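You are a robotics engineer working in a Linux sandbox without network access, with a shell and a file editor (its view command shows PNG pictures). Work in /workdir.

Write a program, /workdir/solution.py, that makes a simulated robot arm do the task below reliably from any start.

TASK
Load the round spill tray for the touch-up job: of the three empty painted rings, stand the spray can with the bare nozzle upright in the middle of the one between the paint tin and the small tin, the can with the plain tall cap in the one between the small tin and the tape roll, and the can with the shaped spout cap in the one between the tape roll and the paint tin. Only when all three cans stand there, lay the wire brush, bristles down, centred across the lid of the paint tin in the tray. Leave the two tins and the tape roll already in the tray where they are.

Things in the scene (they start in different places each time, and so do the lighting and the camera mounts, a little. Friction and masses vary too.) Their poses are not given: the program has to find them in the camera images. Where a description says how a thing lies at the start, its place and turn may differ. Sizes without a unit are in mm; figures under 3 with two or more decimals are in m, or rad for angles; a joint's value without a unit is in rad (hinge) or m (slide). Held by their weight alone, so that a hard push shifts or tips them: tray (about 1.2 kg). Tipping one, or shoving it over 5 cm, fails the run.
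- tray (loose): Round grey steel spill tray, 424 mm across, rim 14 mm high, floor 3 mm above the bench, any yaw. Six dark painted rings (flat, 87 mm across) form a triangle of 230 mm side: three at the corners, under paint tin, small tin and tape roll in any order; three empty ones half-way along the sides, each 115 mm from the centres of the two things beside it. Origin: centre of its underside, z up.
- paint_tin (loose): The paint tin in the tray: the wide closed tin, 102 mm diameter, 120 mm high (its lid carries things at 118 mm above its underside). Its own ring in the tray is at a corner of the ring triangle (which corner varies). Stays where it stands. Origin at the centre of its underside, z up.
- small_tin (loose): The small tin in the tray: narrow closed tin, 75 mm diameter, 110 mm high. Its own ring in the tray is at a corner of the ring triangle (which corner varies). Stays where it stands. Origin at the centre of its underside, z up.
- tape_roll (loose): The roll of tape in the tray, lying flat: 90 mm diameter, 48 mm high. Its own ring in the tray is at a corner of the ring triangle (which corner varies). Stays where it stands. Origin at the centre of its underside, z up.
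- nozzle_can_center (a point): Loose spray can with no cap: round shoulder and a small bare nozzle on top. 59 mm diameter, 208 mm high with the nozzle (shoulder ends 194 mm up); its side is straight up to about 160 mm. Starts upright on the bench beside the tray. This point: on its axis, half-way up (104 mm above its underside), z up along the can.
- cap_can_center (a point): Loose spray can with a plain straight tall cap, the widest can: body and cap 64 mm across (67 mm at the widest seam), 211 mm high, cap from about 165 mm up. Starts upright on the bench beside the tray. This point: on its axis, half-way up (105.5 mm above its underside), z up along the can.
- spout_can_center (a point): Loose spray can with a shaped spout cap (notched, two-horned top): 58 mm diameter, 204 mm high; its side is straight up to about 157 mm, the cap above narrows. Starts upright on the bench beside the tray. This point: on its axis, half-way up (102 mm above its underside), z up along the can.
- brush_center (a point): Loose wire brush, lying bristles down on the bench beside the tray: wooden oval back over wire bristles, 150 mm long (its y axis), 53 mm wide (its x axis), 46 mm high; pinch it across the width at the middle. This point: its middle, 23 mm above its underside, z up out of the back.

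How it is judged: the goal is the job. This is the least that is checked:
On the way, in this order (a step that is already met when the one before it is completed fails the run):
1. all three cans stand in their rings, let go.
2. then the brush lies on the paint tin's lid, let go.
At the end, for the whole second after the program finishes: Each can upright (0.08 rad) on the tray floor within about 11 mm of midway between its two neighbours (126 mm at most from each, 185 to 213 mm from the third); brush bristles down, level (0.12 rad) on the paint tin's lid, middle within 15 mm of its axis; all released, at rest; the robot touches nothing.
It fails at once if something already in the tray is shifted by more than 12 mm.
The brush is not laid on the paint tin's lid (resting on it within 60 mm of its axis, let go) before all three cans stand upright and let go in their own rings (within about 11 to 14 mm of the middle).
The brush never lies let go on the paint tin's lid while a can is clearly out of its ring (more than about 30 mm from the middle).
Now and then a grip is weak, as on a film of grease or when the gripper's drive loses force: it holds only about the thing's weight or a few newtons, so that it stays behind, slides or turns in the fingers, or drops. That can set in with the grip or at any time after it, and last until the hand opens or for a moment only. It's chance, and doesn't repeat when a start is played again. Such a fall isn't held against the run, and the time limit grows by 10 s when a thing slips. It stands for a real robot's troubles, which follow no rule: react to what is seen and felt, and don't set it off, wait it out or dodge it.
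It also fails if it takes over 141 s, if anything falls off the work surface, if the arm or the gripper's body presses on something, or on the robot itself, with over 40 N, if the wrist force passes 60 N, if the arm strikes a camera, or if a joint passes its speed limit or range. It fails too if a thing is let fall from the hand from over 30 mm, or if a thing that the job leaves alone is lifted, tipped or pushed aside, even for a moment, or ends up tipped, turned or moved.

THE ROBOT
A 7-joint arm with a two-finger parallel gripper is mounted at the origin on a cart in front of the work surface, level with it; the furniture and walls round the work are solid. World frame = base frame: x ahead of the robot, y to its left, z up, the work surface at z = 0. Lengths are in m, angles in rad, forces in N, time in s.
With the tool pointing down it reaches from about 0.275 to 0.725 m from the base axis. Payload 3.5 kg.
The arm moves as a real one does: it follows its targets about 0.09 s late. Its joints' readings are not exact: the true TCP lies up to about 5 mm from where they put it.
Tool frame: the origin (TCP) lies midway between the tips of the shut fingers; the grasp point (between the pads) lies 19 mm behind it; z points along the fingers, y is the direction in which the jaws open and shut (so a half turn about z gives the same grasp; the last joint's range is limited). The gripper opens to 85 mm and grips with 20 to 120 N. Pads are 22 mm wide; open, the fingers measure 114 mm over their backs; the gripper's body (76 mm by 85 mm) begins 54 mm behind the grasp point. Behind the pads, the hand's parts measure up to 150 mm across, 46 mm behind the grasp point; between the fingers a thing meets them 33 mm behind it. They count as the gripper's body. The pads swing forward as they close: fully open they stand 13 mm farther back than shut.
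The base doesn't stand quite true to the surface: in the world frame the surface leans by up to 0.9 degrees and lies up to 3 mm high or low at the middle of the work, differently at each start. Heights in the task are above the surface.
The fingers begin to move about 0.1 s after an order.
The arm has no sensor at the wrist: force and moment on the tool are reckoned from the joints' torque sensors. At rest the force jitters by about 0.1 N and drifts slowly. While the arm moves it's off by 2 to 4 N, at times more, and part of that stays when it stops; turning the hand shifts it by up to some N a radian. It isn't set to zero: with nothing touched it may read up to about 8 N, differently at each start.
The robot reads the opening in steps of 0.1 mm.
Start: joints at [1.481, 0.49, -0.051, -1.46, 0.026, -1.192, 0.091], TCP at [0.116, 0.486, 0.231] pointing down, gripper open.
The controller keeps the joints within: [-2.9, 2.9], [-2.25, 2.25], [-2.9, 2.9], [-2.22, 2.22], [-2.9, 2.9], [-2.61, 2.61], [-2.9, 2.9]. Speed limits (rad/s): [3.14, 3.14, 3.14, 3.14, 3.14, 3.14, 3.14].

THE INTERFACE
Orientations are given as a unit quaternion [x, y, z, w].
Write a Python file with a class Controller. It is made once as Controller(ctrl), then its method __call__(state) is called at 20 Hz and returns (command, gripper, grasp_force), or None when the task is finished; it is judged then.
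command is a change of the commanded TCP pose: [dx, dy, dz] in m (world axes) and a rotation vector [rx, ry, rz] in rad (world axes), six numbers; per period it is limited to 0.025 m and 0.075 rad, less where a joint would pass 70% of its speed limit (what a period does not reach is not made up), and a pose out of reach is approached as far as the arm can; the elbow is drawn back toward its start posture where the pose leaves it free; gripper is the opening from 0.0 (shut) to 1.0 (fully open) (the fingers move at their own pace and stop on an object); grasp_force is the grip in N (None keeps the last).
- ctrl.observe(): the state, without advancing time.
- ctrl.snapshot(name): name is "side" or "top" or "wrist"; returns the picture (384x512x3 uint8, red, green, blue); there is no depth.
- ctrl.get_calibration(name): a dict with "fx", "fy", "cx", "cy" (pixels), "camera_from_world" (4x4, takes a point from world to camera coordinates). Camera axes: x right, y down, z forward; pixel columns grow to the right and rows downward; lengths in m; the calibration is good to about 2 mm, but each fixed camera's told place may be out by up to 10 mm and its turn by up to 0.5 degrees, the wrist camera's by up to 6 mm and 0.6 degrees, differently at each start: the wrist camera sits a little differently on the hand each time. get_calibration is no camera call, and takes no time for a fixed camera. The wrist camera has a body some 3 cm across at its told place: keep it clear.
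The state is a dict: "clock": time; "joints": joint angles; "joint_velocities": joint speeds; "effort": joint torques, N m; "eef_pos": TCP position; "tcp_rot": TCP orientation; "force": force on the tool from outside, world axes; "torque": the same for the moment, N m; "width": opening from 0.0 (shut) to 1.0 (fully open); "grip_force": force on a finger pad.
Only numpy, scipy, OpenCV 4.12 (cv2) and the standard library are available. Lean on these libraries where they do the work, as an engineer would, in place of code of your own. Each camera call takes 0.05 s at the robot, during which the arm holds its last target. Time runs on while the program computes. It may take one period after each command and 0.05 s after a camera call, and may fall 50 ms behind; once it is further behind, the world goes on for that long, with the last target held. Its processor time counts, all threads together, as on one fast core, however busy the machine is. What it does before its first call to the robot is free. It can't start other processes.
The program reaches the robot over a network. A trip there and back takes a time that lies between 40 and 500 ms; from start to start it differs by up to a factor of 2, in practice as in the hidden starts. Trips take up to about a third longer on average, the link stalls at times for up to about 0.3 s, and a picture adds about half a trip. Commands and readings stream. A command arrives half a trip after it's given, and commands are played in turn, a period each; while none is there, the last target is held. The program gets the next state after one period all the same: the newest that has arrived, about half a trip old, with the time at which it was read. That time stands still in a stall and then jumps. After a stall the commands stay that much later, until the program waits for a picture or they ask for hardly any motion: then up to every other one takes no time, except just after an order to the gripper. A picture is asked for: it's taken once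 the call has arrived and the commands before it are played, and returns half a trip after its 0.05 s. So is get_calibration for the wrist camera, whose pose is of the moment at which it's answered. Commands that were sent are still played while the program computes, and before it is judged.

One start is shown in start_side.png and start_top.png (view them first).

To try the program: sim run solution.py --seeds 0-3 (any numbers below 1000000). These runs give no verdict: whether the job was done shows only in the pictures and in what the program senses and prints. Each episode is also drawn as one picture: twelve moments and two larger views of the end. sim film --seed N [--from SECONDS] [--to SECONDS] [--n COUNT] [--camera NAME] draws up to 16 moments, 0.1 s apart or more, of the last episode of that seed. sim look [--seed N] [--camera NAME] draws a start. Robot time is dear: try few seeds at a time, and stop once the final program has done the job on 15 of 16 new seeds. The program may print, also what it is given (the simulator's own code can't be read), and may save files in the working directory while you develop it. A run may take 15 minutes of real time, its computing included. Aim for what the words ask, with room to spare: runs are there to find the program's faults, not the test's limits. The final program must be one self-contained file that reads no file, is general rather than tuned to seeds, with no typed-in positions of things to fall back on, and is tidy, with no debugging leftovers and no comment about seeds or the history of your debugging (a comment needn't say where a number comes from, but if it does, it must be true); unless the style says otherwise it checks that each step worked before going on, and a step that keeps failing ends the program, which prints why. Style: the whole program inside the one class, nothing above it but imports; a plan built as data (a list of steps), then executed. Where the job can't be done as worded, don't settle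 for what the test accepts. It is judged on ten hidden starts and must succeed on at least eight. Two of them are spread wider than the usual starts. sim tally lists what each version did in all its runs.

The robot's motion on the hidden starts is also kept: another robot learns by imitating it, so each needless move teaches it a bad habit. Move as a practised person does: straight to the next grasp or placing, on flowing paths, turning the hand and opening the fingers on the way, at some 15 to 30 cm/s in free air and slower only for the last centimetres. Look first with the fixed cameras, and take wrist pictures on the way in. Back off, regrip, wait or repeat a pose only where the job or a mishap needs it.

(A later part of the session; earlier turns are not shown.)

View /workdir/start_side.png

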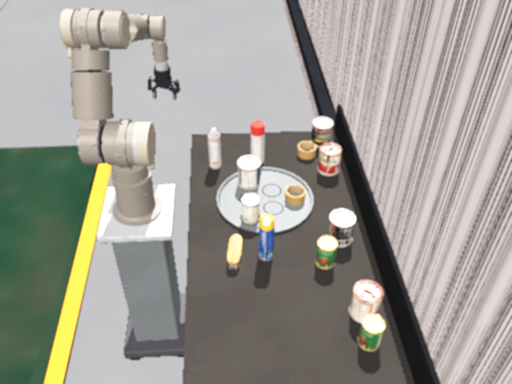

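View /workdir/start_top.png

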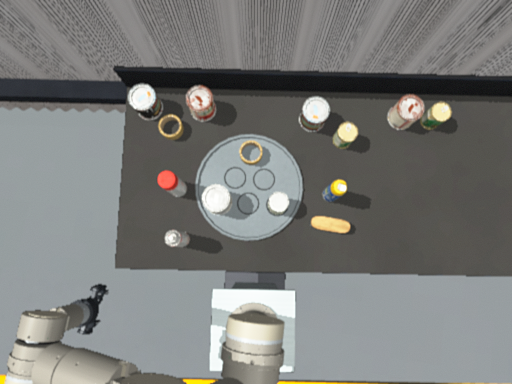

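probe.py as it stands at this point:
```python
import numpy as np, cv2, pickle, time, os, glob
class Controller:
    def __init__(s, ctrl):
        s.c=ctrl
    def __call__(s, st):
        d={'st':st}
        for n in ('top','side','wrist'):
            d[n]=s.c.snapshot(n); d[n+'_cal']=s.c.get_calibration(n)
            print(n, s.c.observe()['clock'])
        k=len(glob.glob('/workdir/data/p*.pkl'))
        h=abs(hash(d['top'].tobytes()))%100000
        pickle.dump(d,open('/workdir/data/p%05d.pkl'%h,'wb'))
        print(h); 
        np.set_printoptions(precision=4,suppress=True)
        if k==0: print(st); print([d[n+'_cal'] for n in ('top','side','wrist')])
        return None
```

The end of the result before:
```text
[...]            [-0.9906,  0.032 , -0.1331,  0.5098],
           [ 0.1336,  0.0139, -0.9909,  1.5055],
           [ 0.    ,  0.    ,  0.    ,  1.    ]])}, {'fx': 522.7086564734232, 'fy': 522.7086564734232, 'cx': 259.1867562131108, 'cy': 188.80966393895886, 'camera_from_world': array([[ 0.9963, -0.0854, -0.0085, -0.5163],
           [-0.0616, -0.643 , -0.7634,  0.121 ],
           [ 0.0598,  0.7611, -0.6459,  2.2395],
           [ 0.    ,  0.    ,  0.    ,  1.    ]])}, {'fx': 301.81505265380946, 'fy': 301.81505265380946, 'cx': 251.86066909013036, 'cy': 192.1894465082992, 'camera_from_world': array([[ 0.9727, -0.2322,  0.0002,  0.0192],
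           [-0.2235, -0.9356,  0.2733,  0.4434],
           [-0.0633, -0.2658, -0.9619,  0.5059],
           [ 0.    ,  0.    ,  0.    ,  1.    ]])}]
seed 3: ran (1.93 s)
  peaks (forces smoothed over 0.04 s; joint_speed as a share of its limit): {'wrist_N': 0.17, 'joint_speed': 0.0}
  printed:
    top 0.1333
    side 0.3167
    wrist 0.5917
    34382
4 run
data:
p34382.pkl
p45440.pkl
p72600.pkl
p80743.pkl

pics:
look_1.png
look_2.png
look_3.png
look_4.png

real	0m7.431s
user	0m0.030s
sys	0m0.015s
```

```bash
cd /workdir; sim run probe.py --seeds 4-19 | grep -E "^seed|^    [0-9]+$" | paste - - > data/map.txt; cat data/map.txt
python3 - <<'E'
import os,re,pickle,cv2,numpy as np
m={0:45440,1:72600,2:80743,3:34382}
for l in open('data/map.txt'):
    t=l.split(); m[int(t[1][:-1])]=int(t[-1])
for s,h in m.items(): os.rename('data/p%05d.pkl'%h,'data/s%d.pkl'%s)
D=[pickle.load(open('data/s%d.pkl'%s,'rb')) for s in range(20)]
np.set_printoptions(precision=4,suppress=True,linewidth=150)
for d in D:
    print([ (np.linalg.inv(d[n+'_cal']['camera_from_world'])[:3,3], round(d[n+'_cal']['fx'])) for n in ('top','side','wrist')])
ims=[d['top'][60:290,100:420,::-1] for d in D]
cv2.imwrite('pics/a.png',np.vstack([np.hstack(ims[i*5:i*5+5]) for i in range(4)]))
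ims=[d['side'][90:320,150:420,::-1] for d in D]
cv2.imwrite('pics/b.png',np.vstack([np.hstack(ims[i*5:i*5+5]) for i in range(4)]))
d=D[0]
cv2.imwrite('pics/c.png',np.vstack([cv2.resize(d['top'][80:280,100:420,::-1],None,fx=4,fy=4,interpolation=cv2.INTER_CUBIC),cv2.resize(d['side'][100:300,120:440,::-1],None,fx=4,fy=4,interpolation=cv2.INTER_CUBIC)]))
E
```

View /workdir/pics/a.png

View /workdir/pics/b.png

View /workdir/pics/c.png

```text
seed 4: ran (2.06 s)	    5054
seed 5: ran (1.82 s)	    83481
seed 6: ran (1.77 s)	    32492
seed 7: ran (1.98 s)	    10455
seed 8: ran (2.07 s)	    21818
seed 9: ran (1.96 s)	    47901
seed 10: ran (1.87 s)	    84251
seed 11: ran (1.87 s)	    90418
seed 12: ran (1.8 s)	    40358
seed 13: ran (1.93 s)	    75027
seed 14: ran (1.98 s)	    19237
seed 15: ran (1.89 s)	    87461
seed 16: ran (2.04 s)	    72768
seed 17: ran (1.98 s)	    5853
seed 18: ran (1.95 s)	    14325
seed 19: ran (2.05 s)	    34169
[(array([ 0.3241, -0.0047,  1.5382]), 394), (array([ 0.3686, -1.6695,  1.5219]), 523), (array([0.1124, 0.5538, 0.3654]), 302)]
[(array([0.3375, 0.0002, 1.5298]), 394), (array([ 0.4053, -1.6509,  1.5592]), 523), (array([0.1122, 0.5536, 0.3698]), 302)]
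[(array([ 0.3041, -0.0268,  1.5599]), 394), (array([ 0.388 , -1.6708,  1.5343]), 523), (array([0.1124, 0.5538, 0.3654]), 302)]
[(array([ 0.2999, -0.0174,  1.5499]), 394), (array([ 0.3447, -1.6621,  1.5381]), 523), (array([0.1128, 0.5559, 0.3678]), 302)]
[(array([0.3349, 0.0006, 1.5271]), 394), (array([ 0.3885, -1.6481,  1.5657]), 523), (array([0.1125, 0.5558, 0.3723]), 302)]
[(array([ 0.2976, -0.024 ,  1.5529]), 394), (array([ 0.3951, -1.6825,  1.5225]), 523), (array([0.1126, 0.5558, 0.3723]), 302)]
[(array([ 0.3199, -0.0258,  1.562 ]), 394), (array([ 0.3861, -1.6621,  1.5598]), 523), (array([0.1123, 0.5536, 0.3698]), 302)]
[(array([ 0.3081, -0.0129,  1.5256]), 394), (array([ 0.3583, -1.692 ,  1.5097]), 523), (array([0.1127, 0.556 , 0.3678]), 302)]
[(array([0.304 , 0.0025, 1.5504]), 394), (array([ 0.4037, -1.6489,  1.5551]), 523), (array([0.1125, 0.5558, 0.3723]), 302)]
[(array([0.313 , 0.0018, 1.5548]), 394), (array([ 0.4018, -1.6669,  1.5478]), 523), (array([0.1125, 0.5558, 0.3723]), 302)]
[(array([ 0.326 , -0.019 ,  1.5623]), 394), (array([ 0.3981, -1.6418,  1.5289]), 523), (array([0.1125, 0.5559, 0.3723]), 302)]
[(array([0.287 , 0.0019, 1.5233]), 394), (array([ 0.3659, -1.6522,  1.547 ]), 523), (array([0.1126, 0.5558, 0.3723]), 302)]
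[(array([ 0.2843, -0.0001,  1.5568]), 394), (array([ 0.3743, -1.6547,  1.5678]), 523), (array([0.1125, 0.5537, 0.3655]), 302)]
[(array([ 0.3343, -0.0229,  1.5393]), 394), (array([ 0.4087, -1.6808,  1.5354]), 523), (array([0.1123, 0.5536, 0.3698]), 302)]
[(array([0.2857, 0.0039, 1.5262]), 394), (array([ 0.3898, -1.6337,  1.5461]), 523), (array([0.1127, 0.5558, 0.3723]), 302)]
[(array([ 0.2988, -0.0376,  1.5247]), 394), (array([ 0.3963, -1.689 ,  1.5296]), 523), (array([0.1126, 0.5558, 0.3723]), 302)]
[(array([0.2953, 0.0007, 1.562 ]), 394), (array([ 0.4054, -1.6575,  1.5671]), 523), (array([0.1126, 0.556 , 0.3679]), 302)]
[(array([ 0.3105, -0.0125,  1.5246]), 394), (array([ 0.3706, -1.6944,  1.5361]), 523), (array([0.1126, 0.5558, 0.3723]), 302)]
[(array([ 0.2735, -0.0201,  1.5478]), 394), (array([ 0.3524, -1.6607,  1.565 ]), 523), (array([0.1125, 0.5538, 0.3655]), 302)]
[(array([ 0.291 , -0.0227,  1.5519]), 394), (array([ 0.3642, -1.6532,  1.5245]), 523), (array([0.1127, 0.5558, 0.3723]), 302)]
```

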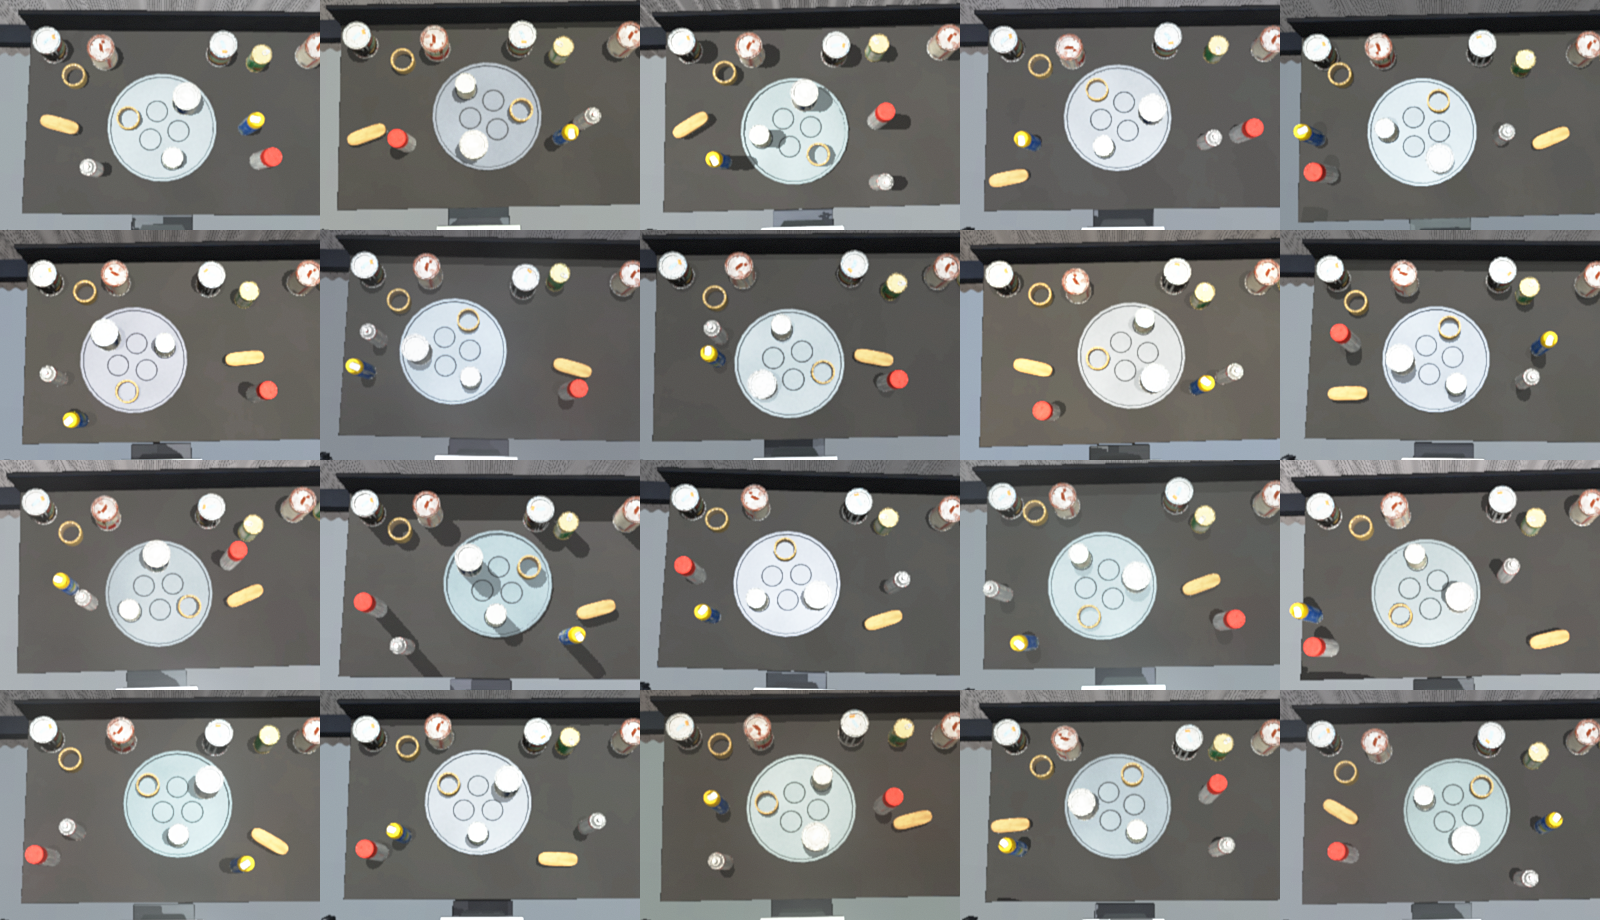

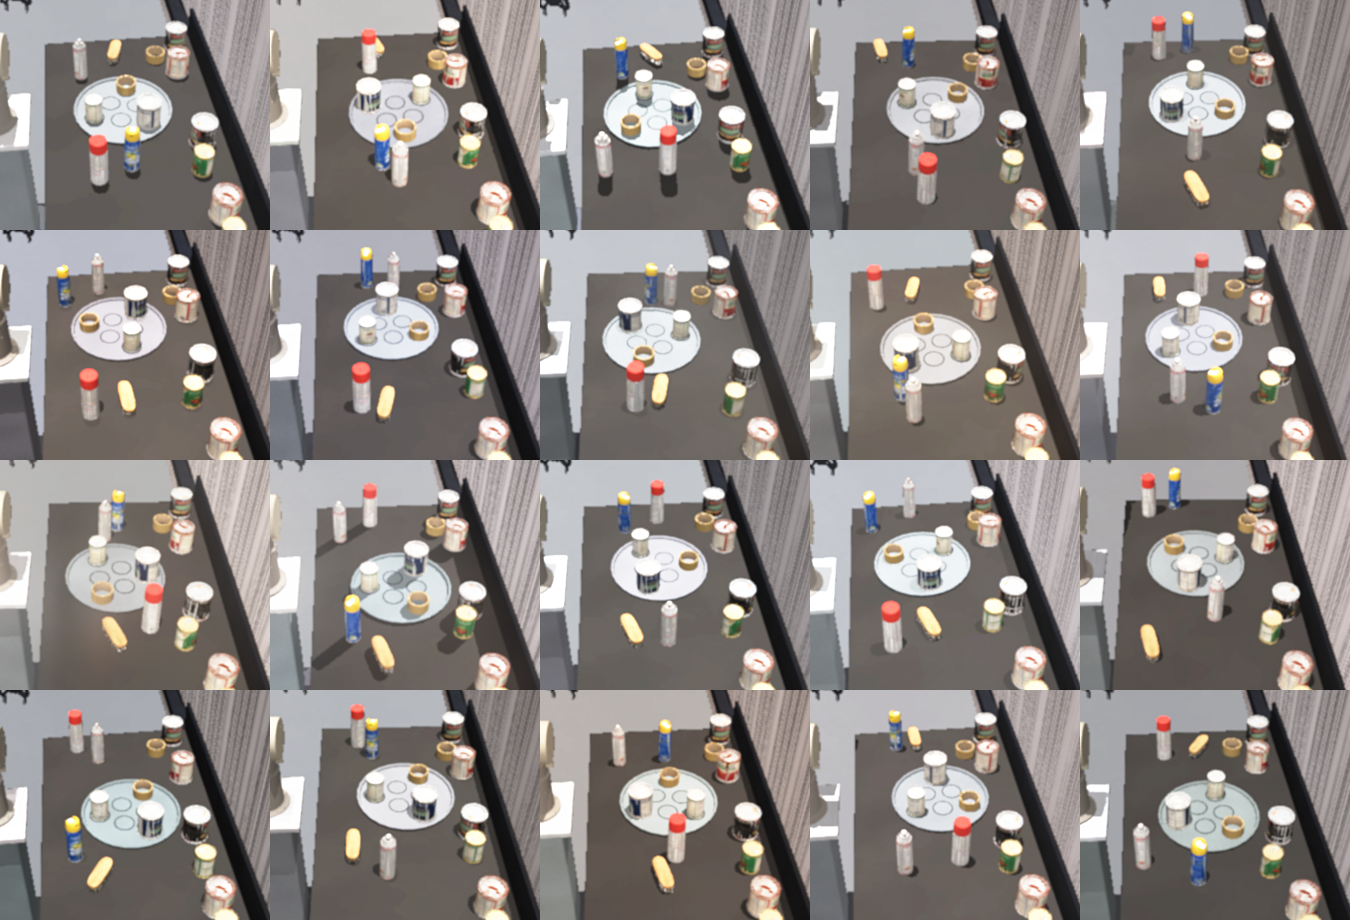

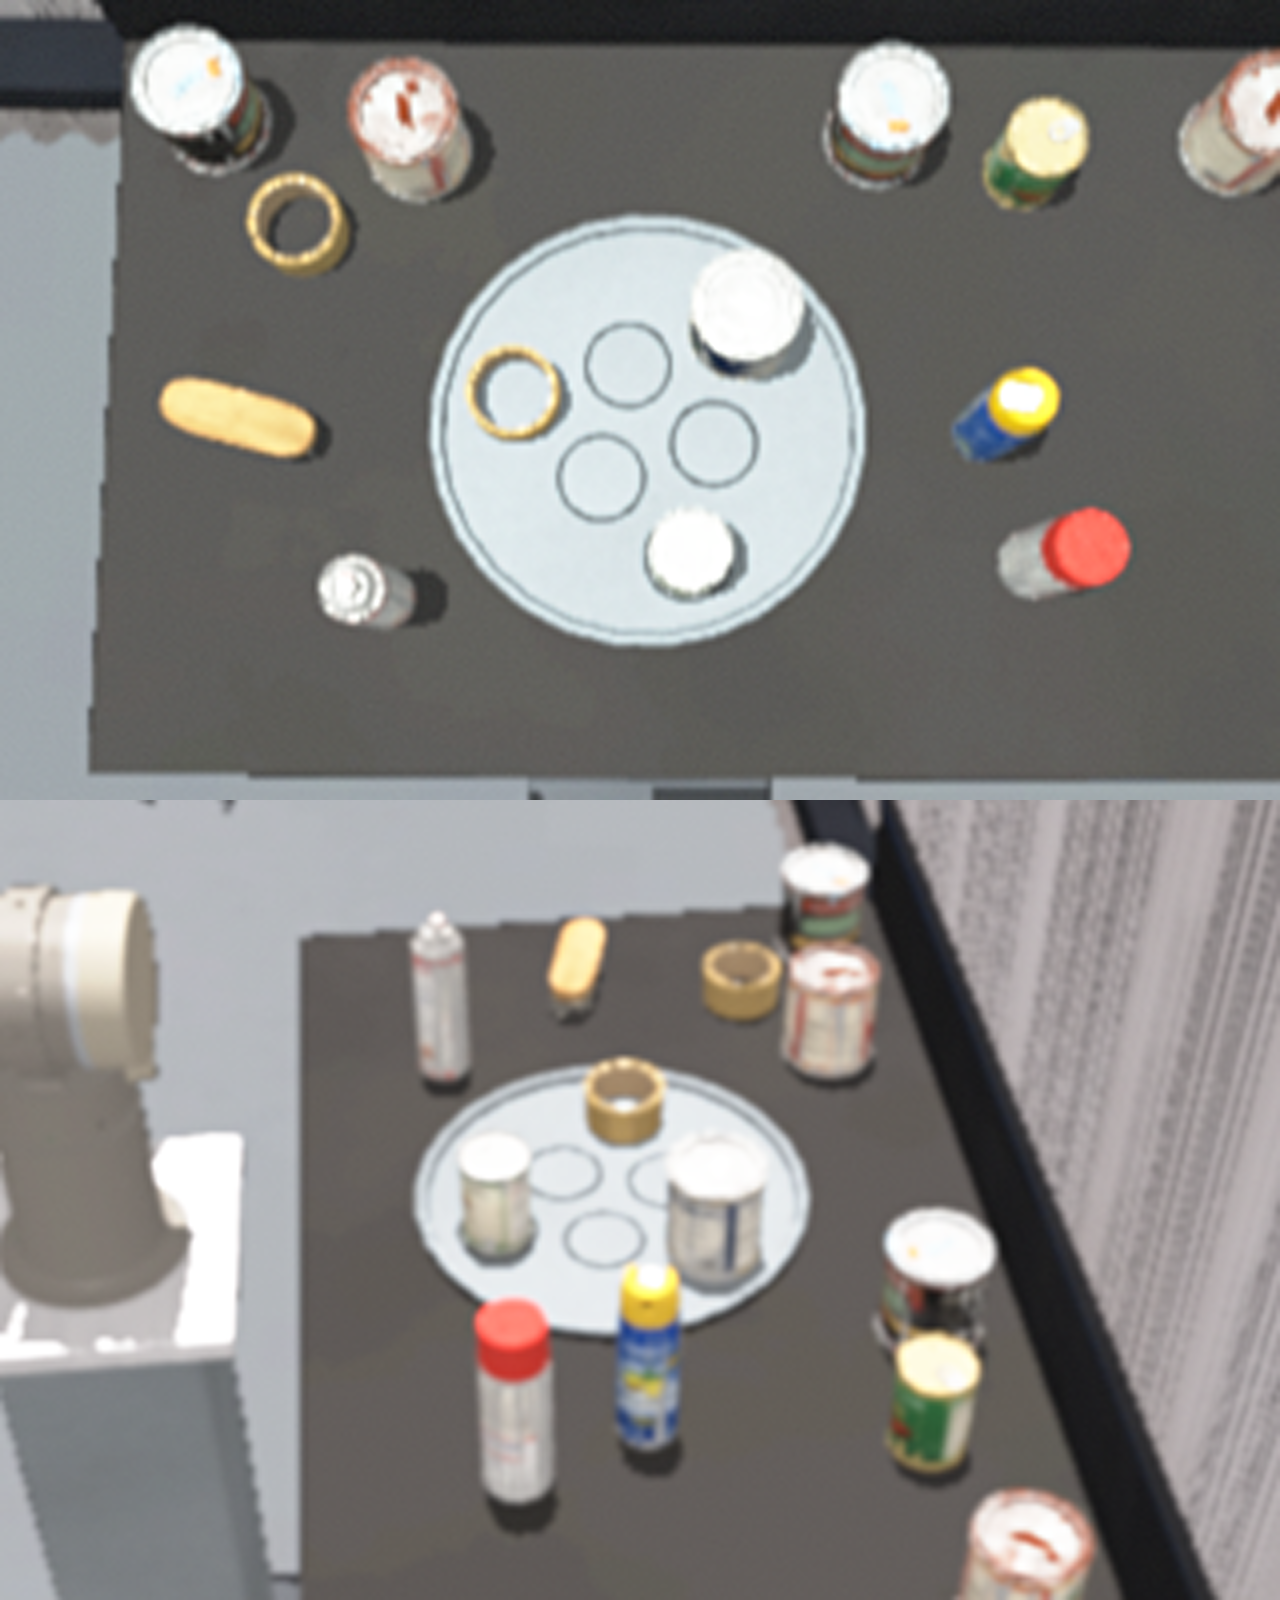

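```bash
cd /workdir; python3 - <<'E'
import pickle,cv2,numpy as np
from scipy.spatial.transform import Rotation as R
D=[pickle.load(open('data/s%d.pkl'%s,'rb')) for s in range(20)]
np.set_printoptions(precision=4,suppress=True,linewidth=170)
for d in D[:12]:
    st=d['st'];T=np.eye(4);T[:3,:3]=R.from_quat(st['tcp_rot']).as_matrix();T[:3,3]=st['eef_pos']
    M=np.linalg.inv(T)@np.linalg.inv(d['wrist_cal']['camera_from_world'])
    print(st['joints'],st['eef_pos'],M[:3,3],R.from_matrix(M[:3,:3]).as_euler('ZYX',degrees=True),d['wrist_cal']['cx'],d['top_cal']['cx'])
g=lambda im:(255*(im/255.)**0.6).astype(np.uint8)
ims=[g(d['wrist'][200:,:,::-1]) for d in D[:12]]
cv2.imwrite('pics/a.png',np.vstack([np.hstack(ims[i*3:i*3+3]) for i in range(4)]))
cv2.imwrite('pics/b.png',np.vstack([cv2.resize(g(D[k]['wrist'][210:,60:,::-1]),None,fx=3.5,fy=3.5,interpolation=cv2.INTER_CUBIC) for k in (0,5)]))
E
```

View /workdir/pics/a.png

View /workdir/pics/b.png

```text
[ 1.4814  0.4978 -0.0489 -1.4666  0.0267 -1.1923  0.0911] [0.1146 0.4826 0.2252] [ 0.0667 -0.0187 -0.1412] [ 90.0381   0.0111 -15.0275] 251.86066909013036 261.481832821975
[ 1.4816  0.4899 -0.0489 -1.4666  0.0267 -1.1923  0.0911] [0.1146 0.4836 0.229 ] [ 0.0667 -0.0187 -0.1412] [ 90.0352   0.0093 -15.0307] 251.86066909013036 261.481832821975
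[ 1.4814  0.4979 -0.0489 -1.4665  0.0267 -1.1922  0.0911] [0.1147 0.4826 0.2252] [ 0.0667 -0.0187 -0.1413] [ 90.0399   0.0112 -15.0278] 251.86066909013036 261.481832821975
[ 1.4812  0.4978 -0.049  -1.4603  0.0267 -1.1923  0.0911] [0.1152 0.4856 0.2271] [ 0.0667 -0.0187 -0.1413] [ 90.0381   0.0112 -15.0267] 251.86066909013036 261.481832821975
[ 1.4815  0.49   -0.0489 -1.4602  0.0267 -1.1923  0.0911] [0.115  0.4866 0.231 ] [ 0.0667 -0.0187 -0.1413] [ 90.034    0.0084 -15.0255] 251.86066909013036 261.481832821975
[ 1.4814  0.4899 -0.0489 -1.4602  0.0267 -1.1923  0.0911] [0.1151 0.4866 0.231 ] [ 0.0667 -0.0187 -0.1413] [ 90.0352   0.0088 -15.0251] 251.86066909013036 261.481832821975
[ 1.4815  0.4899 -0.0489 -1.4666  0.0267 -1.1923  0.0911] [0.1146 0.4836 0.229 ] [ 0.0667 -0.0187 -0.1412] [ 90.0363   0.0095 -15.0313] 251.86066909013036 261.481832821975
[ 1.4813  0.4978 -0.0489 -1.4603  0.0267 -1.1923  0.0911] [0.1151 0.4857 0.2271] [ 0.0667 -0.0187 -0.1413] [ 90.0363   0.0103 -15.0275] 251.86066909013036 261.481832821975
[ 1.4815  0.4899 -0.0489 -1.4602  0.0267 -1.1923  0.0911] [0.1151 0.4866 0.231 ] [ 0.0667 -0.0187 -0.1413] [ 90.0337   0.0087 -15.026 ] 251.86066909013036 261.481832821975
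[ 1.4816  0.4899 -0.0489 -1.4602  0.0267 -1.1923  0.0911] [0.115  0.4866 0.231 ] [ 0.0667 -0.0187 -0.1412] [ 90.0359   0.0089 -15.0264] 251.86066909013036 261.481832821975
[ 1.4815  0.49   -0.0489 -1.4602  0.0267 -1.1923  0.0911] [0.115  0.4866 0.231 ] [ 0.0667 -0.0187 -0.1413] [ 90.0332   0.0083 -15.0251] 251.86066909013036 261.481832821975
[ 1.4814  0.4899 -0.049  -1.4602  0.0267 -1.1923  0.0911] [0.1152 0.4866 0.231 ] [ 0.0667 -0.0187 -0.1413] [ 90.0339   0.0084 -15.0252] 251.86066909013036 261.481832821975
```

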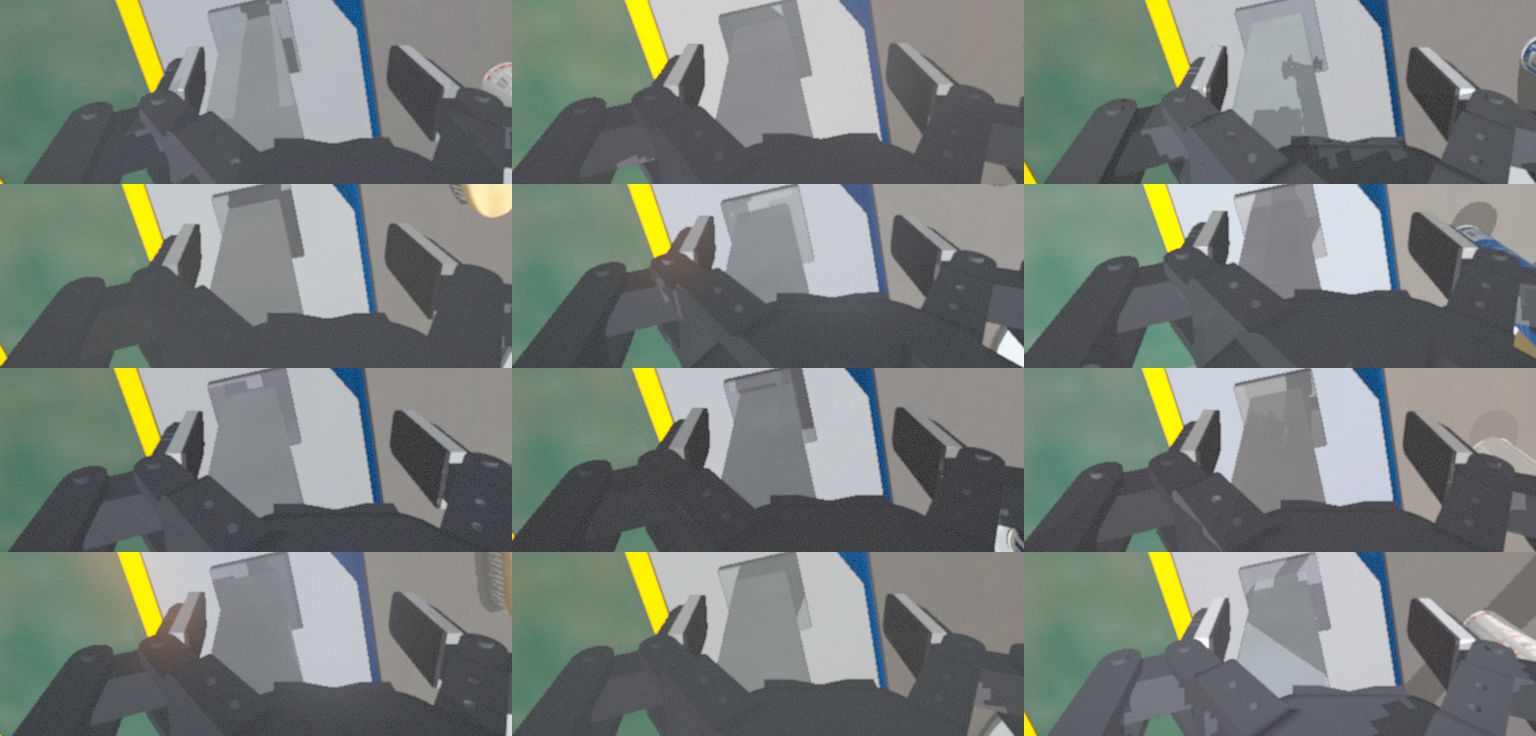

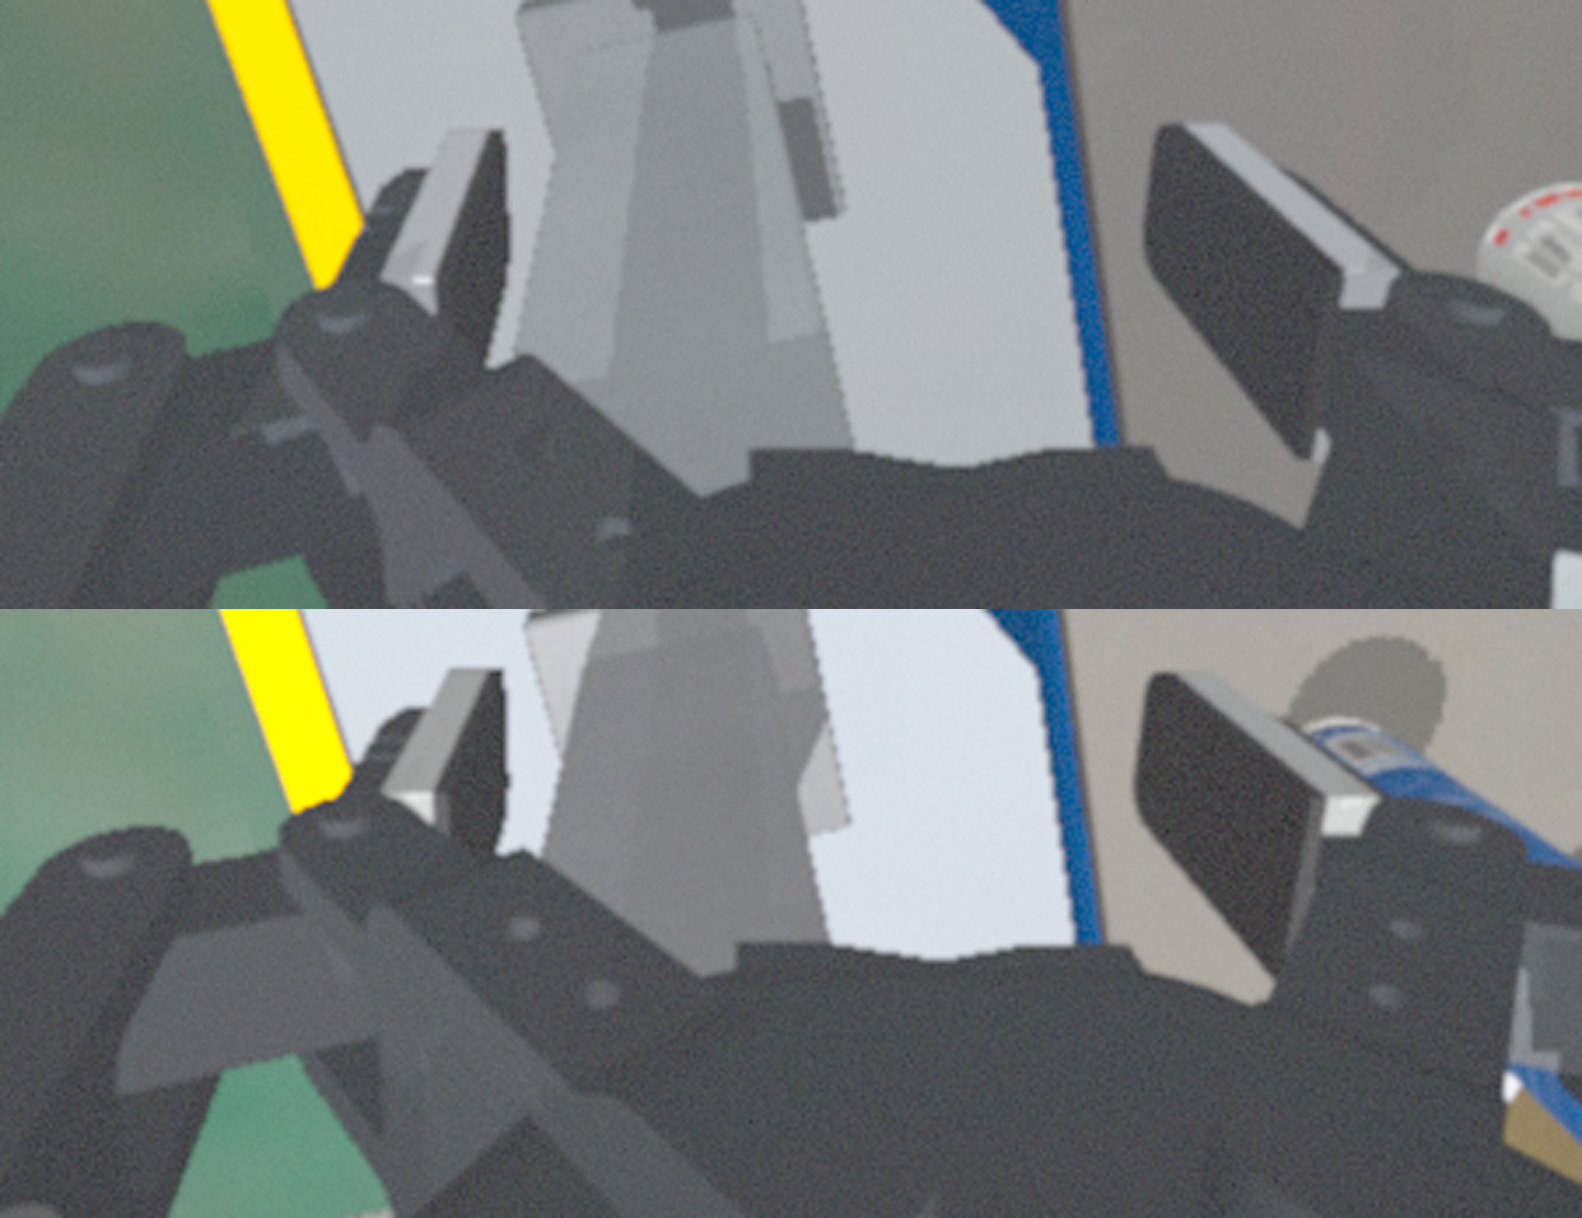

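```bash
cd /workdir; cat > coarse.py <<'E'
import numpy as np, cv2, pickle, time, itertools
RES=0.003; X0,Y0=0.12,-0.78; NX,NY=270,520
GX,GY=np.meshgrid(X0+RES*np.arange(NX),Y0+RES*np.arange(NY),indexing='ij')
def P(cal):
    K=np.array([[cal['fx'],0,cal['cx']],[0,cal['fy'],cal['cy']],[0,0,1]])
    return K@np.array(cal['camera_from_world'])[:3]
def layer(img,Pm,z):
    H=Pm@np.array([[0,RES,X0],[RES,0,Y0],[0,0,z],[0,0,1.]])
    return cv2.warpPerspective(img,H,(NY,NX),flags=cv2.INTER_LINEAR|cv2.WARP_INVERSE_MAP)
def band(img,r0,r1):
    n=int(r1/RES)+1; r=np.hypot(*np.mgrid[-n:n+1,-n:n+1])*RES
    k=((r>=r0)&(r<=r1)).astype(np.float32)
    return cv2.filter2D(img,-1,k/k.sum())
def best(s,ok=None):
    if ok is not None: s=np.where(ok,s,-9)
    i=np.unravel_index(s.argmax(),s.shape); return np.array([GX[i],GY[i]]),s[i]
def proj(Pm,X):
    h=X@Pm[:,:3].T+Pm[:,3]; return h[...,:2]/h[...,2:]
def samp(img,uv):
    s=uv.shape[:-1]; u=uv.reshape(-1,uv.shape[-2],2).astype(np.float32)
    return cv2.remap(img,u,None,cv2.INTER_LINEAR,borderMode=cv2.BORDER_REPLICATE).reshape(s+img.shape[2:])
def feats(im):
    f=im.astype(np.float32)/255; r,g,b=cv2.split(f)
    mx=f.max(2);mn=f.min(2)
    return dict(grey=f.mean(2),white=np.clip(mn-(mx-mn),0,1),red=np.clip((r-np.maximum(g,b))/(r+.1)-abs(g-b),0,1),
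      yellow=np.clip((np.minimum(r,g)-b)/(mx+.1),0,1),blue=np.clip((b-r)/(mx+.1),0,1),tan=np.clip(r-b,0,1))
def circ(c,r,z,n=24):
    a=np.arange(n)*2*np.pi/n
    c=np.asarray(c)[...,None,:]
    xy=c+r*np.stack([np.cos(a),np.sin(a)],-1)
    return np.concatenate([xy,np.full(xy.shape[:-1]+(1,),z)],-1)
def detect(d):
    Pt=P(d['top_cal']);Ps=P(d['side_cal']);F=feats(d['top']);S=feats(d['side']);o={}
    L=layer(F['grey'],Pt,0.012)
    c,s=best(band(L,.17,.208)-band(L,.216,.24)); o['tray']=(c,s)
    ridge=cv2.morphologyEx(F['grey'],cv2.MORPH_BLACKHAT,np.ones((5,5),np.uint8))
    L=band(layer(ridge,Pt,.003),.040,.0445)
    yaw=np.radians(np.arange(0,120,2.)); off=np.stack(np.meshgrid(*[np.arange(-4,5)*.002]*2),-1).reshape(-1,2)
    a=yaw[:,None]+np.arange(3)*2*np.pi/3
    pts=c+off[:,None,None]+.0664*np.stack([np.cos(a),np.sin(a)],-1)
    sc=samp(L,((pts-[X0,Y0])/RES)[...,::-1]).mean(-1)
    i,j=np.unravel_index(sc.argmax(),sc.shape); c=c+off[i]; rings=pts[i,j]; o['rings']=(rings,sc[i,j])
    corners=c-2*(rings-c)
    tape=samp(F['tan'],proj(Pt,circ(corners,.041,.045))).mean(-1)
    big=samp(F['white'],proj(Pt,circ(corners,.045,.12))).mean(-1)
    t=tape.argmax(); rest=[k for k in range(3) if k!=t]; rest.sort(key=lambda k:-big[k])
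    o['corner']=(corners[[rest[0],rest[1],t]],np.r_[np.sort(tape)[::-1],big[rest]])
    ok=(np.hypot(GX-c[0],GY-c[1])>.23)&(np.hypot(GX,GY)<.8)&(GX>.2)
    L=layer(F['red'],Pt,.205); o['cap']=best(band(L,0,.029)-band(L,.04,.052),ok)
    L=layer(F['yellow'],Pt,.18); B=layer(F['blue'],Pt,.06); o['spout']=best(band(L,0.012,.027)-band(L,.036,.048)+band(B,0,.025),ok)
    L=layer(F['tan'],Pt,.04); sc=band(L,0,.022)
    o['brush']=best(np.minimum(sc,band(L,0,.06)*2)-band(layer(F['blue'],Pt,0.04),0,.06),ok&(np.hypot(*(np.array([GX,GY])-o['cap'][0][:,None,None]*1.13))>0.0))
    for k in('cap','spout'): ok&=np.hypot(GX-o[k][0][0],GY-o[k][0][1])>.06
    L=layer(F['white'],Pt,.18); st=band(L,0,.026)-band(L,.036,.05)
    k=np.zeros((37,3),np.float32); k[12:25]=1/39; k[:4]=k[-4:]=-1/24
    ss=np.mean([cv2.filter2D(layer(S['white'],Ps,z),-1,k) for z in (.02,.06,.1,.14,.18)],0)
    ss=cv2.dilate(ss,np.ones((11,11),np.uint8))
    sc=st+ss; o['nozzle']=best(sc,ok); p=o['nozzle'][0]
    o['second']=best(sc,ok&(np.hypot(GX-p[0],GY-p[1])>.06))
    return o
if __name__=='__main__':
    np.set_printoptions(precision=3,suppress=True,linewidth=200); ims=[]
    for s in range(20):
        d=pickle.load(open('data/s%d.pkl'%s,'rb')); t=time.process_time(); o=detect(d)
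        print(s,round(time.process_time()-t,3),*[f"{k} {o[k][0]} {o[k][1]:.2f}" for k in('tray','cap','spout','brush','nozzle','second')],'%.2f'%o['rings'][1],o['corner'][1])
        im=d['top'][:,:,::-1].copy();Pt=P(d['top_cal'])
        def dr(c,r,z,col): cv2.polylines(im,[np.int32(proj(Pt,circ(c,r,z))*16)],True,col,1,cv2.LINE_AA,4)
        for r in o['rings'][0]: dr(r,.0435,.003,(0,255,0))
        for c,r,z in zip(o['corner'][0],(.051,.0375,.045),(.123,.113,.051)): dr(c,r,z,(255,0,255))
        dr(o['cap'][0],.032,.21,(255,255,0));dr(o['spout'][0],.03,.18,(0,0,255));dr(o['nozzle'][0],.03,.18,(0,255,0));dr(o['brush'][0],.02,.04,(255,0,0))
        ims.append(im[60:290,100:420])
    cv2.imwrite('pics/a.png',np.vstack([np.hstack(ims[i*5:i*5+5]) for i in range(4)]))
E
python3 coarse.py
```

View /workdir/pics/a.png

```text
0 0.25 tray [0.561 0.006] 0.48 cap [ 0.429 -0.363] 0.44 spout [ 0.558 -0.321] 0.71 brush [ 0.426 -0.42 ] 0.55 nozzle [0.393 0.258] 0.83 second [ 0.495 -0.255] 0.44 0.20 [0.311 0.003 0.001 0.964 0.637]
1 0.225 tray [ 0.564 -0.027] 0.38 cap [0.462 0.279] 0.43 spout [ 0.474 -0.309] 0.58 brush [0.486 0.33 ] 0.62 nozzle [ 0.534 -0.39 ] 0.97 second [0.462 0.216] 0.55 0.20 [0.339 0.028 0.018 0.923 0.541]
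2 0.23 tray [0.537 0.024] 0.45 cap [ 0.558 -0.297] 0.42 spout [0.417 0.303] 0.60 brush [ 0.6   -0.318] 0.56 nozzle [ 0.321 -0.288] 0.91 second [ 0.516 -0.252] 0.52 0.21 [0.271 0.01  0.003 0.959 0.656]
3 0.239 tray [0.579 0.006] 0.49 cap [ 0.498 -0.462] 0.43 spout [0.474 0.336] 0.69 brush [ 0.528 -0.528] 0.54 nozzle [ 0.471 -0.333] 0.82 second [ 0.471 -0.408] 0.44 0.23 [0.26  0.003 0.    0.986 0.717]
4 0.239 tray [0.546 0.06 ] 0.52 cap [0.393 0.414] 0.42 spout [0.534 0.462] 0.74 brush [0.384 0.465] 0.50 nozzle [ 0.507 -0.237] 0.59 second [0.48  0.501] 0.47 0.22 [0.236 0.005 0.    0.951 0.623]
5 0.234 tray [0.543 0.102] 0.47 cap [ 0.393 -0.366] 0.37 spout [0.309 0.306] 0.57 brush [ 0.414 -0.423] 0.50 nozzle [0.471 0.39 ] 0.64 second [ 0.201 -0.36 ] 0.43 0.20 [0.346 0.012 0.007 0.973 0.656]
6 0.232 tray [0.561 0.096] 0.46 cap [ 0.408 -0.351] 0.41 spout [0.468 0.429] 0.61 brush [ 0.429 -0.402] 0.59 nozzle [0.597 0.39 ] 0.68 second [ 0.432 -0.414] 0.45 0.19 [0.282 0.    0.    0.937 0.641]
7 0.235 tray [0.516 0.018] 0.49 cap [ 0.426 -0.348] 0.46 spout [0.528 0.291] 0.59 brush [ 0.459 -0.387] 0.56 nozzle [0.615 0.282] 0.71 second [ 0.213 -0.372] 0.48 0.24 [0.31  0.009 0.    0.945 0.588]
8 0.228 tray [ 0.561 -0.06 ] 0.47 cap [0.345 0.252] 0.32 spout [ 0.423 -0.309] 0.59 brush [0.333 0.288] 0.52 nozzle [ 0.465 -0.417] 0.79 second [0.789 0.132] 0.48 0.21 [0.329 0.024 0.    0.991 0.652]
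9 0.232 tray [0.549 0.036] 0.49 cap [0.603 0.366] 0.40 spout [ 0.591 -0.366] 0.66 brush [0.627 0.423] 0.53 nozzle [ 0.462 -0.303] 0.79 second [ 0.21  -0.339] 0.40 0.20 [0.304 0.001 0.    0.992 0.666]
10 0.226 tray [ 0.519 -0.015] 0.42 cap [ 0.633 -0.294] 0.41 spout [0.552 0.333] 0.56 brush [ 0.687 -0.333] 0.56 nozzle [0.486 0.255] 0.80 second [ 0.633 -0.36 ] 0.46 0.20 [0.315 0.01  0.005 0.973 0.681]
11 0.23 tray [ 0.573 -0.066] 0.41 cap [0.462 0.39 ] 0.44 spout [ 0.363 -0.327] 0.61 brush [0.492 0.45 ] 0.53 nozzle [0.321 0.276] 0.90 second [0.453 0.33 ] 0.41 0.18 [0.323 0.003 0.002 0.954 0.574]
12 0.228 tray [0.564 0.051] 0.53 cap [0.579 0.405] 0.43 spout [0.423 0.336] 0.64 brush [0.603 0.465] 0.54 nozzle [ 0.558 -0.363] 0.85 second [ 0.201 -0.351] 0.44 0.19 [0.281 0.002 0.    0.986 0.713]
13 0.229 tray [0.549 0.081] 0.47 cap [ 0.396 -0.375] 0.41 spout [0.33  0.357] 0.62 brush [ 0.42  -0.426] 0.53 nozzle [0.519 0.459] 0.50 second [ 0.744 -0.294] 0.42 0.20 [0.182 0.007 0.001 0.981 0.638]
14 0.227 tray [0.543 0.066] 0.48 cap [0.333 0.429] 0.41 spout [0.456 0.492] 0.84 brush [0.327 0.474] 0.56 nozzle [ 0.6   -0.243] 0.81 second [0.387 0.501] 0.60 0.23 [0.335 0.023 0.005 0.989 0.626]
15 0.223 tray [ 0.6   -0.057] 0.43 cap [0.387 0.423] 0.37 spout [ 0.354 -0.285] 0.43 brush [0.411 0.471] 0.52 nozzle [0.486 0.327] 0.81 second [ 0.207 -0.375] 0.39 0.18 [0.309 0.001 0.    0.985 0.632]
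16 0.226 tray [0.597 0.006] 0.49 cap [0.393 0.387] 0.40 spout [0.462 0.3  ] 0.57 brush [0.39  0.444] 0.51 nozzle [ 0.495 -0.417] 0.84 second [0.405 0.327] 0.44 0.20 [0.337 0.004 0.001 0.977 0.681]
17 0.23 tray [0.561 0.003] 0.44 cap [ 0.555 -0.312] 0.44 spout [0.573 0.309] 0.52 brush [ 0.57 -0.36] 0.59 nozzle [0.354 0.294] 0.75 second [ 0.201 -0.375] 0.41 0.20 [0.315 0.025 0.024 0.898 0.605]
18 0.236 tray [0.597 0.027] 0.43 cap [ 0.627 -0.324] 0.45 spout [0.423 0.411] 0.58 brush [ 0.66  -0.378] 0.57 nozzle [ 0.417 -0.354] 0.84 second [ 0.204 -0.369] 0.46 0.20 [0.288 0.013 0.013 0.954 0.628]
19 0.221 tray [ 0.585 -0.063] 0.42 cap [0.411 0.354] 0.41 spout [ 0.51  -0.396] 0.61 brush [0.444 0.396] 0.54 nozzle [ 0.309 -0.303] 0.98 second [0.39  0.297] 0.43 0.21 [0.287 0.009 0.001 0.983 0.586]
```

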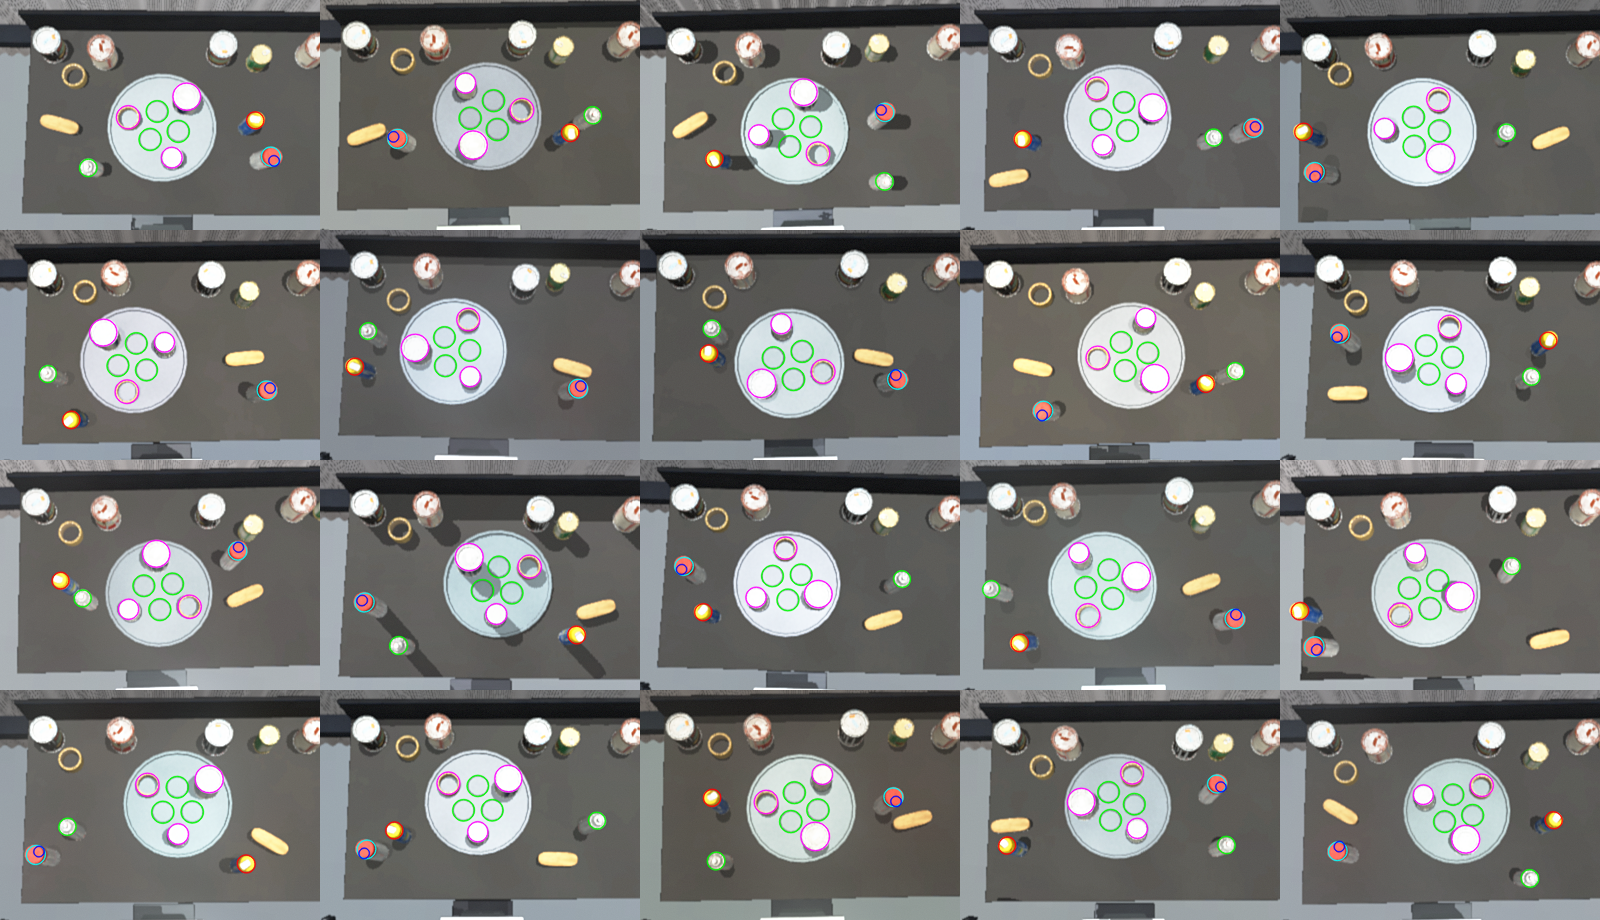

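```bash
cd /workdir; sed -i 's/tan=np.clip(r-b,0,1))/tan=np.clip(np.minimum(g-b,2*(r-g))-np.maximum(0,.5*r-b)*2,0,1)*2)/' coarse.py
(sed '/^if __name__/,$d' coarse.py; cat <<'E'
from scipy.spatial.transform import Rotation as R
class Controller:
    def __init__(s,c): s.c=c; s.g=s.run(); s.log=[]; s.pics=[]; s.grip=1.
    def __call__(s,st):
        s.st=st
        try: cmd=next(s.g)
        except StopIteration:
            pickle.dump((s.d,s.log,s.pics),open('/workdir/data/m%d.pkl'%int(s.o['tray'][0][0]*1000),'wb')); print(s.o['tray']); return None
        s.log.append((st,s.p.copy(),s.R.as_quat())); return cmd,s.grip,40.
    def move(s,p,yaw,tilt=(0,0,0),v=.25):
        R1=R.from_rotvec(tilt)*R.from_euler('z',yaw)*R.from_euler('x',np.pi); p0=s.p.copy();R0=s.R
        rv=(R1*R0.inv()).as_rotvec(); T=max(np.linalg.norm(p-p0)/v*1.5,np.linalg.norm(rv)*1.3,.4); n=int(T/.05)+1
        for i in range(1,n+1):
            u=i/n;u=u*u*(3-2*u); q=p0+u*(p-p0); Q=R.from_rotvec(rv*u)*R0
            cmd=np.r_[q-s.p,(Q*s.R.inv()).as_rotvec()]; s.p=q;s.R=Q; yield cmd
    def pic(s,tag,wait=6):
        for i in range(wait): yield np.zeros(6)
        im=s.c.snapshot('wrist'); st=s.c.observe(); s.pics.append(dict(tag=tag,im=im,st=st,cal=s.c.get_calibration('wrist'),st2=s.c.observe()))
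    def run(s):
        d={'st':s.st}
        for n in('top','side','wrist'): d[n]=s.c.snapshot(n); d[n+'_cal']=s.c.get_calibration(n)
        s.d=d; s.o=o=detect(d); s.p=np.array(s.st['eef_pos']); s.R=R.from_quat(s.st['tcp_rot'])
        yield from s.move(s.p+[0,0,.06],1.337)
        its=sorted([(k,o[k][0]) for k in('cap','spout','nozzle','tray','brush')],key=lambda t:-np.arctan2(t[1][1],t[1][0]))
        for k,p in its:
            az=np.arctan2(p[1],p[0])
            yield from s.move(np.r_[p,.27],az); yield from s.pic(k,0); yield from s.pic(k)
            yield from s.move(np.r_[p,.27],az+1.5); yield from s.pic(k)
            if k=='tray':
                yield from s.move(np.r_[p,.27],az+2.6); yield from s.pic(k)
                yield from s.move(np.r_[p,.2],az); yield from s.pic(k)
                yield from s.move(np.r_[p,.3],az-1.5); yield from s.pic(k)
                s.grip=.7
                yield from s.move(np.r_[p,.3],az,(.3,0,0)); yield from s.pic(k)
                s.grip=1
            if k=='nozzle':
                yield from s.move(np.r_[p+[-.04,0],.27],az-.3,(0,-.5,0)); yield from s.pic(k)
E
) > exp1.py; sim run exp1.py --seeds 0-1; ls data/m*
```

```text
seed 0: ran (45.87 s, 0.11 s of it while the program computed)
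  peaks (forces smoothed over 0.04 s; joint_speed as a share of its limit): {'wrist_N': 1.94, 'joint_speed': 0.59}
  printed:
    (array([0.561, 0.006]), np.float32(0.48490173))
seed 1: ran (44.03 s, 0.21 s of it while the program computed)
  peaks (forces smoothed over 0.04 s; joint_speed as a share of its limit): {'wrist_N': 1.76, 'joint_speed': 0.38}
  printed:
    (array([ 0.564, -0.027]), np.float32(0.38487485))
seed 0 drawn, picture: /workdir/pics/film_22_0.png
seed 1 drawn, picture: /workdir/pics/film_22_1.png
2 run
data/m561.pkl
data/m564.pkl
data/map.txt
```

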